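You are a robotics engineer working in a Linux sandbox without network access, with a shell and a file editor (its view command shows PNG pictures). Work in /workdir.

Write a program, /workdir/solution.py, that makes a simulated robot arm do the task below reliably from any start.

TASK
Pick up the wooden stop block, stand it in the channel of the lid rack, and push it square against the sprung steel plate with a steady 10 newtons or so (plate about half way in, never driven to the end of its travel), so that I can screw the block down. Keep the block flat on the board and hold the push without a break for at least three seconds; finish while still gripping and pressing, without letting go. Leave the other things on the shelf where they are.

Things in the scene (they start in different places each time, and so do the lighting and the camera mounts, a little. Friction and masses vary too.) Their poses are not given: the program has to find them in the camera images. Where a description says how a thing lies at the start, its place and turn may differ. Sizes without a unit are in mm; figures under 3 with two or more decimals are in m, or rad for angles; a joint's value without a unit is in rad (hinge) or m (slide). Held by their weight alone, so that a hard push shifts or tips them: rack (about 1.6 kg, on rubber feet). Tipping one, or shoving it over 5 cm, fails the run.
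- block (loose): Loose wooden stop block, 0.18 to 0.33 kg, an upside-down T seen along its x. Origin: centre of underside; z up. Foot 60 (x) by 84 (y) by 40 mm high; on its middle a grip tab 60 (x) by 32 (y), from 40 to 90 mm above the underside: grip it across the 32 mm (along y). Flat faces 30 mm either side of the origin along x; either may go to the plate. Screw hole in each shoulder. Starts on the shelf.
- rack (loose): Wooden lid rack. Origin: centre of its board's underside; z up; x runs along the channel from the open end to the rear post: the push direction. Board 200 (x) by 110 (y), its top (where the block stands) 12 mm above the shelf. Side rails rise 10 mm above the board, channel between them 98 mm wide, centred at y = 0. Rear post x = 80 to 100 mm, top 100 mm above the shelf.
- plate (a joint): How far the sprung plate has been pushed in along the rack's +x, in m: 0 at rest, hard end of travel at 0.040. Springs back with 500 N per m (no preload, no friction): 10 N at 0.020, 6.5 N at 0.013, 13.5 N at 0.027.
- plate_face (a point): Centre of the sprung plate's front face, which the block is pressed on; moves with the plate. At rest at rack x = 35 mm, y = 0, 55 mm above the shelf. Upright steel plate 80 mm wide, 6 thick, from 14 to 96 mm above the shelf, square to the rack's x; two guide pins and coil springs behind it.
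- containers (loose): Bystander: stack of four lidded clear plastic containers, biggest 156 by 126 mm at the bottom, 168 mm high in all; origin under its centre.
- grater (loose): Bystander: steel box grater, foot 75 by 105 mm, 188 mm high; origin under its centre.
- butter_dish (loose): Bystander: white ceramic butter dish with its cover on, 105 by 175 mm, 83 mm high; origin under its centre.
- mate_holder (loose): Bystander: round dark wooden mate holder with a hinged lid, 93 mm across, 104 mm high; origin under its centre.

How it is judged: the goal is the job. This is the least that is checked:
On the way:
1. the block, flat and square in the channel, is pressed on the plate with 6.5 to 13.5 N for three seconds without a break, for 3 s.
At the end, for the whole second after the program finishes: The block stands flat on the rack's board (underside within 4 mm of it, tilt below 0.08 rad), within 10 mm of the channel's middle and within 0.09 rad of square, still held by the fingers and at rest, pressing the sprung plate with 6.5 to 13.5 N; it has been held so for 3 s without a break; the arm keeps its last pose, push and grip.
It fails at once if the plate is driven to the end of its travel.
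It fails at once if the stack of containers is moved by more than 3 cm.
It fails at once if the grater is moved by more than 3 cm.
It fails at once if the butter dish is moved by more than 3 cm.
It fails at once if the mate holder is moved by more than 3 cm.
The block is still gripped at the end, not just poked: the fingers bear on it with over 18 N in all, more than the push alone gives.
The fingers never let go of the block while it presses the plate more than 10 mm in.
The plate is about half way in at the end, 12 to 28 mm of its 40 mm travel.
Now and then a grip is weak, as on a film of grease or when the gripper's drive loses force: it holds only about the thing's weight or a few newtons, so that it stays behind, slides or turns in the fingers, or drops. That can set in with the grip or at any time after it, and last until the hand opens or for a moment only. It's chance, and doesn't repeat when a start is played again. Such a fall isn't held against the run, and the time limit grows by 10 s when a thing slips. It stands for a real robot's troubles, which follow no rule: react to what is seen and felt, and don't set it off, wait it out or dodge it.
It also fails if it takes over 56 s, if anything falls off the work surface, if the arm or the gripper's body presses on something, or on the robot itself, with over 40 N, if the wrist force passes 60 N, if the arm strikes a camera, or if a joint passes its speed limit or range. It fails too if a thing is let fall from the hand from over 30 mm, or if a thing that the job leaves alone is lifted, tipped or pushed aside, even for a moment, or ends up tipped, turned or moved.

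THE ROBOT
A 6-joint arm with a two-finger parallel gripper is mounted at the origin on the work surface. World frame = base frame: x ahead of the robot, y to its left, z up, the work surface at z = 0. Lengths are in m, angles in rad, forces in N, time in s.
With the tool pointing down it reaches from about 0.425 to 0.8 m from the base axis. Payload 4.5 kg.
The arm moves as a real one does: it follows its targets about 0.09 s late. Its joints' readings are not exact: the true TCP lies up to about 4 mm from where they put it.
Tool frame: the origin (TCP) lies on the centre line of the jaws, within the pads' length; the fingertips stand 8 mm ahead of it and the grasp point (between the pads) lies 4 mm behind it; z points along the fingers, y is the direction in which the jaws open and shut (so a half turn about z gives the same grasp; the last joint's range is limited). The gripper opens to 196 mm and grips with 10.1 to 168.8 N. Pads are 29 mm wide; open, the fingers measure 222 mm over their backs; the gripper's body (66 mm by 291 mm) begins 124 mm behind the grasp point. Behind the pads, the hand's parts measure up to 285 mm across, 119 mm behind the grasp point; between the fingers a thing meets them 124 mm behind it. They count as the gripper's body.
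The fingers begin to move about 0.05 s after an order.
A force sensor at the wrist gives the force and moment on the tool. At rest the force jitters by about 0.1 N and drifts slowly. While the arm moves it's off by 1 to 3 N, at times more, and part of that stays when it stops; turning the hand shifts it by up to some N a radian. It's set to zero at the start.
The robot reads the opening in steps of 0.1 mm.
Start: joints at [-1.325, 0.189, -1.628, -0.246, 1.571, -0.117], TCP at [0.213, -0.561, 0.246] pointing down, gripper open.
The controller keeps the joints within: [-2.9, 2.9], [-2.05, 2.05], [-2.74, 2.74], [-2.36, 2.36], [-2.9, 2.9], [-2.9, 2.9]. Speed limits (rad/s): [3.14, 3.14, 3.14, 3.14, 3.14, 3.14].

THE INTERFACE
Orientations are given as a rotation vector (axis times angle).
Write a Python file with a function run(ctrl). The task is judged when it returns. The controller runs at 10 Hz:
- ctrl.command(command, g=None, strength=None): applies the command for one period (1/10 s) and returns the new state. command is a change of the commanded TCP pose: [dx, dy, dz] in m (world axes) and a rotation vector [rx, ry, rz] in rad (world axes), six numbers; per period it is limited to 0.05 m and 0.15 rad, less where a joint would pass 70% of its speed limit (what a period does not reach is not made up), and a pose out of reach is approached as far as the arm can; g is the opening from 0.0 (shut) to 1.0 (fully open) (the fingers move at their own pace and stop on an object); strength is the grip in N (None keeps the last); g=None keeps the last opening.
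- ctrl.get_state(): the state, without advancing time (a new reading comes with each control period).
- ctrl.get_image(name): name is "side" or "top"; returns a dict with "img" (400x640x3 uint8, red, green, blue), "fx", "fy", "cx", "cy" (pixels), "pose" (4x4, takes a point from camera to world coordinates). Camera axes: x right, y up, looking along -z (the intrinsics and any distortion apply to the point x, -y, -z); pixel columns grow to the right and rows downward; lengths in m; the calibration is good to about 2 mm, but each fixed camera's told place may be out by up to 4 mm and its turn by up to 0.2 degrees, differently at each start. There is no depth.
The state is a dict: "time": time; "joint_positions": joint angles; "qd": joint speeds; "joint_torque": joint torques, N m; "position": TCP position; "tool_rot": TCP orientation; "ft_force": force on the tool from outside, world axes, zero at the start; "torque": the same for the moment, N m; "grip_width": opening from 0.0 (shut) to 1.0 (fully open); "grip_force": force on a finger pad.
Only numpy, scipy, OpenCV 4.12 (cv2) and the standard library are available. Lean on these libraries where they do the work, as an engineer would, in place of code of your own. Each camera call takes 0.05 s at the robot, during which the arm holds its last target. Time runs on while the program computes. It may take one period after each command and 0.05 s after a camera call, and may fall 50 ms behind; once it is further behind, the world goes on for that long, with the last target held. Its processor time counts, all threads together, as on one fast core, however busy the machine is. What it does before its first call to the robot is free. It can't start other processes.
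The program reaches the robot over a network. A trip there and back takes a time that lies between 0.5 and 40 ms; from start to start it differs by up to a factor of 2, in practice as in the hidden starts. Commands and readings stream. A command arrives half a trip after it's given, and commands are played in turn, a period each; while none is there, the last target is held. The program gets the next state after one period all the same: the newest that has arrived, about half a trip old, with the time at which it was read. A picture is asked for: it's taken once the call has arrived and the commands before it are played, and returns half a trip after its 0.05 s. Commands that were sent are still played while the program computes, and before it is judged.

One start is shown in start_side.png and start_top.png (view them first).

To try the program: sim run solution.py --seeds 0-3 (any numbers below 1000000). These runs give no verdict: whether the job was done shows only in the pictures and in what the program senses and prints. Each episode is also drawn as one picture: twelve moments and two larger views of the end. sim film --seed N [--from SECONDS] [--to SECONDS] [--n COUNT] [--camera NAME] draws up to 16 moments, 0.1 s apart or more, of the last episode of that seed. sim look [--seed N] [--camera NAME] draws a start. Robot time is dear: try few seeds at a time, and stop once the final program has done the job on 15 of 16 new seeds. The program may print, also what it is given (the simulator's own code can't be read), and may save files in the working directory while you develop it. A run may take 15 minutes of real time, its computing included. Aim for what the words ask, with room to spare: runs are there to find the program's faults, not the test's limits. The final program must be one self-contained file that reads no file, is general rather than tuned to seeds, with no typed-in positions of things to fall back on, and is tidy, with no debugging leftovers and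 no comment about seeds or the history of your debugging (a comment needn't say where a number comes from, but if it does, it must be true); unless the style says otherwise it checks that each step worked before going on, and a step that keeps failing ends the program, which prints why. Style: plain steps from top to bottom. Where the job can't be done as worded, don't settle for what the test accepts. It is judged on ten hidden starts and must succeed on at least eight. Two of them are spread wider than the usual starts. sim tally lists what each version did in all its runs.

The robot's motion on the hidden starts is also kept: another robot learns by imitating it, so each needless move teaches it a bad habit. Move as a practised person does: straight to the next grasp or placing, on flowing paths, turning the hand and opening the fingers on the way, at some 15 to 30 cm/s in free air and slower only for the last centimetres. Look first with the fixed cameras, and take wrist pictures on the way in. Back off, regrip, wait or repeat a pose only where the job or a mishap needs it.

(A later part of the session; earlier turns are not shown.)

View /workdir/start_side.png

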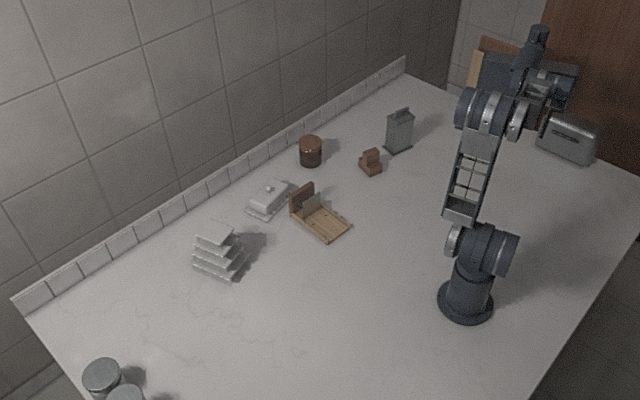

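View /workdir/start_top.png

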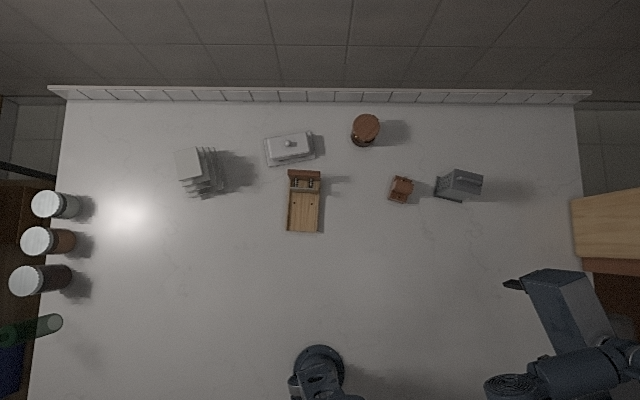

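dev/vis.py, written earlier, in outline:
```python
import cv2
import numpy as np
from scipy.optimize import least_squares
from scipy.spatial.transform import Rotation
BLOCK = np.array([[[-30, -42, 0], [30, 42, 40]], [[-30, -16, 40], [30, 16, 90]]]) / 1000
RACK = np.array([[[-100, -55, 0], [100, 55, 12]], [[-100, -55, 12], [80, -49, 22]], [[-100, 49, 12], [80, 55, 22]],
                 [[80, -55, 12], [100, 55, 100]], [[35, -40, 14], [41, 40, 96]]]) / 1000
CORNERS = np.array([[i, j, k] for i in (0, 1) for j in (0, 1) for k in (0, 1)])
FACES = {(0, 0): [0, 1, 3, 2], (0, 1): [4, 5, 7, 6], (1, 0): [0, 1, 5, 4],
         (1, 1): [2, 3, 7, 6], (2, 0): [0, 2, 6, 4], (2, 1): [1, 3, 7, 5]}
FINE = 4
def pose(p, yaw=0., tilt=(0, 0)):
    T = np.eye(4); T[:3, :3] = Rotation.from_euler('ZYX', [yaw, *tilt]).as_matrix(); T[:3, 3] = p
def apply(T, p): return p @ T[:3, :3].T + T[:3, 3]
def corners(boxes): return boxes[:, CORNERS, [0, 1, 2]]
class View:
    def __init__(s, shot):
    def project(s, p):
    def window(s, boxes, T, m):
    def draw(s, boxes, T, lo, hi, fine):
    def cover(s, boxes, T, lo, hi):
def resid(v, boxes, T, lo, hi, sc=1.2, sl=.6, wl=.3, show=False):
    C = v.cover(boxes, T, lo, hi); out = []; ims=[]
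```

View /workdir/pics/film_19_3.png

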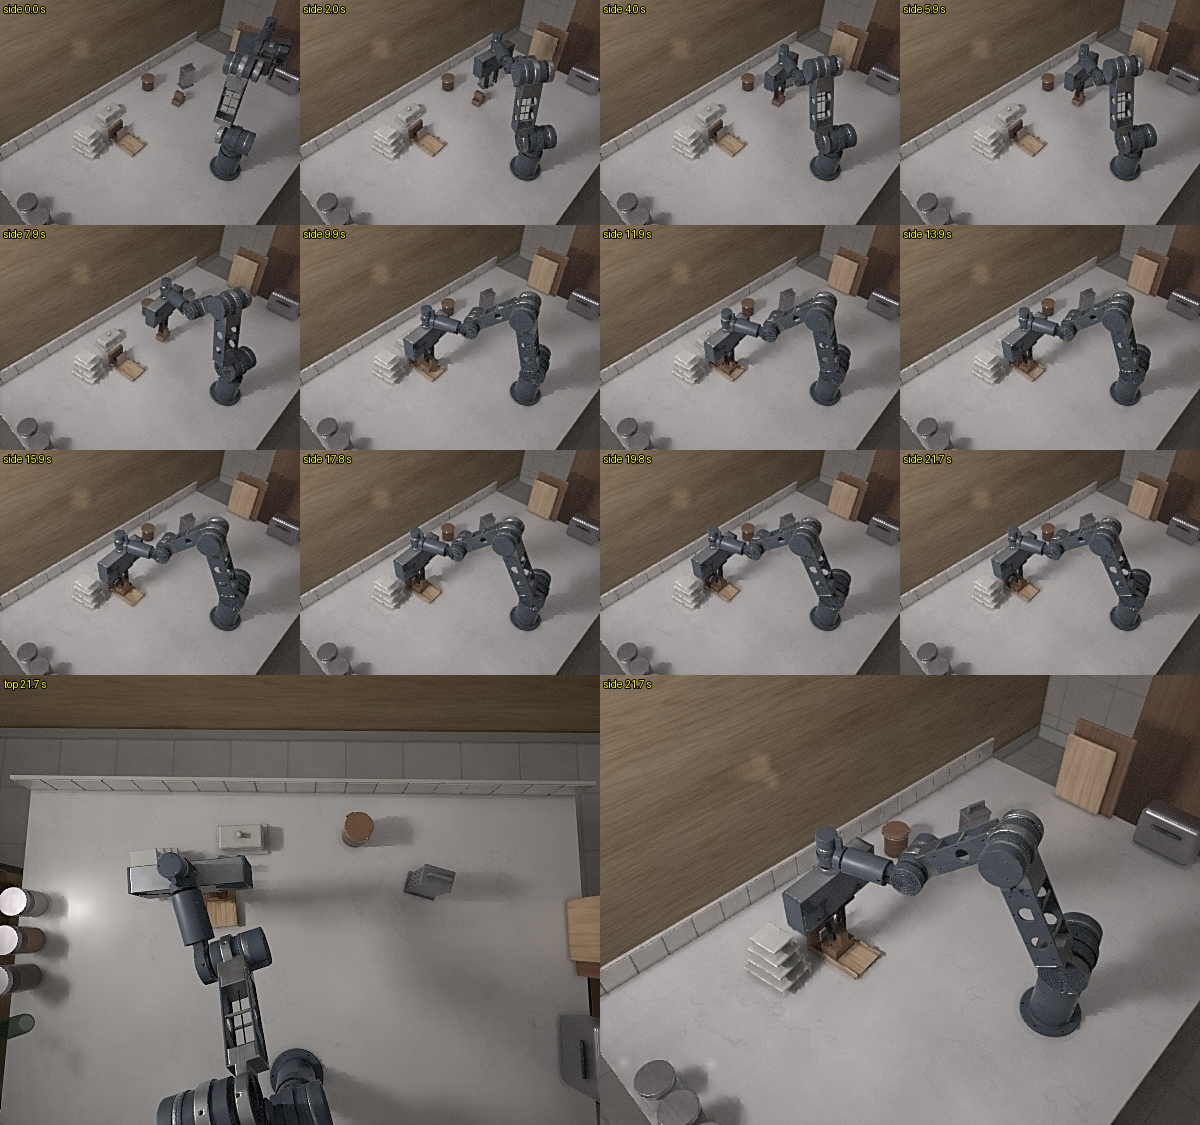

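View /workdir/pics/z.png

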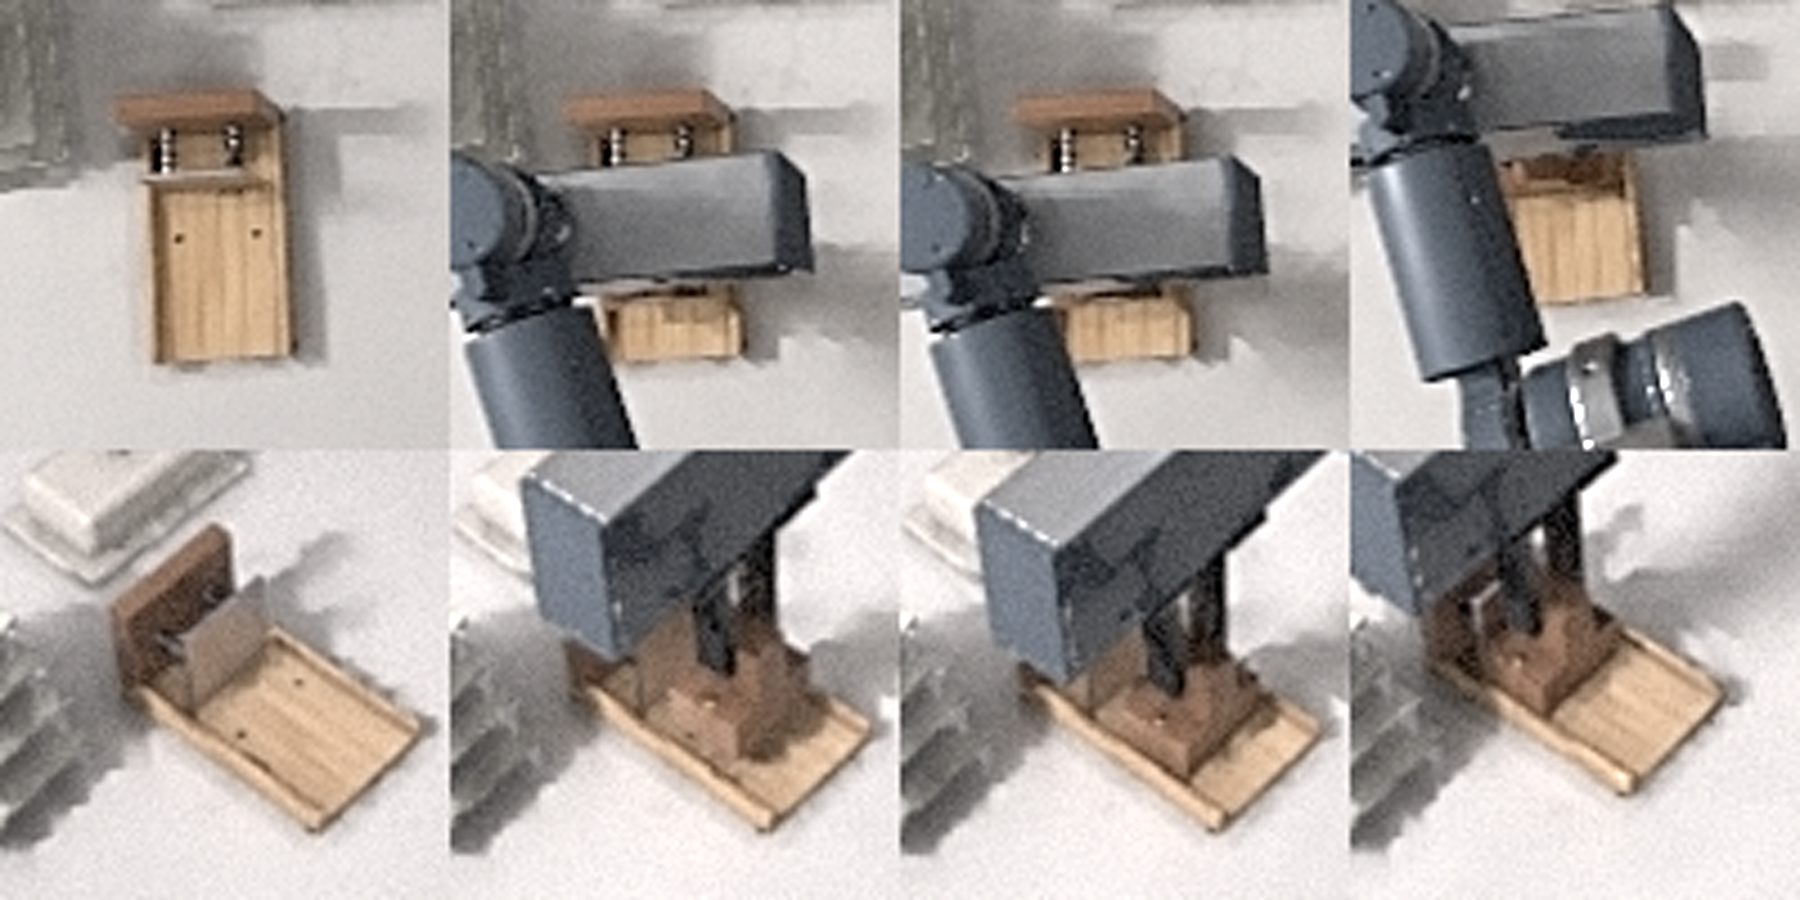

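```bash
cd /workdir; python3 - <<'E'
import pickle,numpy as np
from scipy.optimize import least_squares
from scipy.spatial.transform import Rotation as R
np.set_printoptions(precision=4,suppress=True,linewidth=200)
log,ims=pickle.load(open('data/probe.pk','rb'))
q=np.array([s['joint_positions'] for s in log]);p=np.array([s['position'] for s in log])
r=p[:,0]*np.cos(q[:,0])+p[:,1]*np.sin(q[:,0]); t=-p[:,0]*np.sin(q[:,0])+p[:,1]*np.cos(q[:,0]); print('lateral',t.mean(),t.std())
def fk(x,q): 
    a=q[:,1];b=a-q[:,2]
    return x[0]+x[1]*np.sin(a)+x[2]*np.sin(b), x[3]+x[1]*np.cos(a)+x[2]*np.cos(b)
f=lambda x:np.r_[fk(x,q)[0]-r,fk(x,q)[1]-p[:,2]]
o=least_squares(f,[.2,.4,.4,0]);print(o.x,np.abs(o.fun).max())
for rr in (.35,.38,.4,.425,.45,.6,.8):
  for z in (.075,.11):
    s=least_squares(lambda u:np.ravel(fk(o.x,np.array([[0,*u]])))-[rr,z],[.3,-2]); print(rr,z,s.x,-s.x[0]+s.x[1]+np.pi/2)
F=np.array([s['ft_force'] for s in log]);M=np.array([s['torque'] for s in log]);T=np.array([s['time'] for s in log])
for a,b in((10.7,12),(12.3,12.7),(13.1,13.8),(13.9,14.4),(15.6,16.2),(16.3,17),(17,18.8),(19,20.3)):
    k=(T>a)&(T<b);print(a,b,F[k].mean(0),M[k].mean(0),R.from_rotvec(log[np.nonzero(k)[0][0]]['tool_rot']).as_matrix()[:,2])
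E
```

```text
lateral 0.07012252704069614 0.0002133590958865333
[ 0.2262  0.3728  0.3093 -0.0446] 0.0015347452872357392
0.35 0.075 [-0.1639 -2.6658] -0.9311358442659343
0.35 0.11 [-0.3027 -2.5817] -0.7082710150276221
0.38 0.075 [-0.0674 -2.5922] -0.9539609622828751
0.38 0.11 [-0.1952 -2.517 ] -0.7510776468726457
0.4 0.075 [-0.0106 -2.54  ] -0.9585945570551444
0.4 0.11 [-0.1307 -2.47  ] -0.7684522162191643
0.425 0.075 [ 0.0545 -2.4719] -0.9556083063665577
0.425 0.11 [-0.0565 -2.4075] -0.7801406121668251
0.45 0.075 [ 0.1146 -2.4012] -0.9450751301662343
0.45 0.11 [ 0.0121 -2.3414] -0.7827285621494275
0.6 0.075 [ 0.4304 -1.9279] -0.7874439116440088
0.6 0.11 [ 0.3639 -1.8838] -0.6769033812145695
0.8 0.075 [ 0.8815 -1.0789] -0.389601234487134
0.8 0.11 [ 0.8447 -1.0311] -0.3050188723443319
10.7 12 [-0.5029 -0.082  -3.1924] [ 0.0012  0.0074 -0.0048] [ 0.0017 -0.0002 -1.    ]
12.3 12.7 [-2.2834 -0.924   5.5159] [-0.4872  0.586  -0.0303] [ 0.0038  0.0005 -1.    ]
13.1 13.8 [-2.2745 -0.0971  4.1759] [-0.1925  0.5039 -0.0345] [ 0.0037  0.0006 -1.    ]
13.9 14.4 [-1.6809  0.1453  1.1597] [-0.0906  0.2273 -0.0147] [ 0.0013 -0.0002 -1.    ]
15.6 16.2 [-6.6952 -1.0742  1.9884] [-0.3914  1.9648 -0.2579] [ 0.0009 -0.0002 -1.    ]
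16.3 17 [-6.973  -0.2683  0.0512] [-0.1187  1.735  -0.1453] [ 0.      0.0009 -1.    ]
17 18.8 [-6.4404 -0.6843 -0.2496] [-0.242   1.6049 -0.0172] [-0.0003  0.0007 -1.    ]
19 20.3 [-6.4924 -0.7108 -0.2099] [-0.2525  1.6033 -0.0173] [-0.0003  0.0008 -1.    ]
```

```bash
cd /workdir; cat > dev/t2.py <<'E'
import sys,pickle; sys.path.insert(0,'dev')
from vis import *
log,ims=pickle.load(open('/workdir/data/probe.pk','rb'))
r=[];r2=[]
for n in ('above','open','grip','over'):
    s=ims[n]['state']; v=View(ims[n]['side']); T=np.eye(4); T[:3,:3]=Rotation.from_rotvec(s['tool_rot']).as_matrix(); T[:3,3]=s['position']
    c=v.project(s['position']+[0,0,.04]).astype(int); lo=c-[30,35]
    im=cv2.resize(np.clip((ims[n]['side']['img'][lo[1]:lo[1]+70,lo[0]:lo[0]+60,::-1]/255.)**.6*300,0,255).astype(np.uint8),None,fx=8,fy=8,interpolation=cv2.INTER_CUBIC)
    r.append(im.copy())
    w=s['grip_width']*98
    B=np.array([[[-14.5,w,-120],[14.5,w+13,8]],[[-14.5,-w-13,-120],[14.5,-w,8]],[[-33,-145,-220],[33,145,-128]]])/1e3
    for u in v.project(apply(T,corners(B))):
        for f in FACES.values(): cv2.polylines(im,[((u[f]-lo+.5)*8).astype(np.int32)],True,(0,255,0),1)
    r2.append(im)
cv2.imwrite('pics/z.png',np.vstack([np.hstack(r),np.hstack(r2)]))
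E
python3 dev/t2.py
```

View /workdir/pics/z.png

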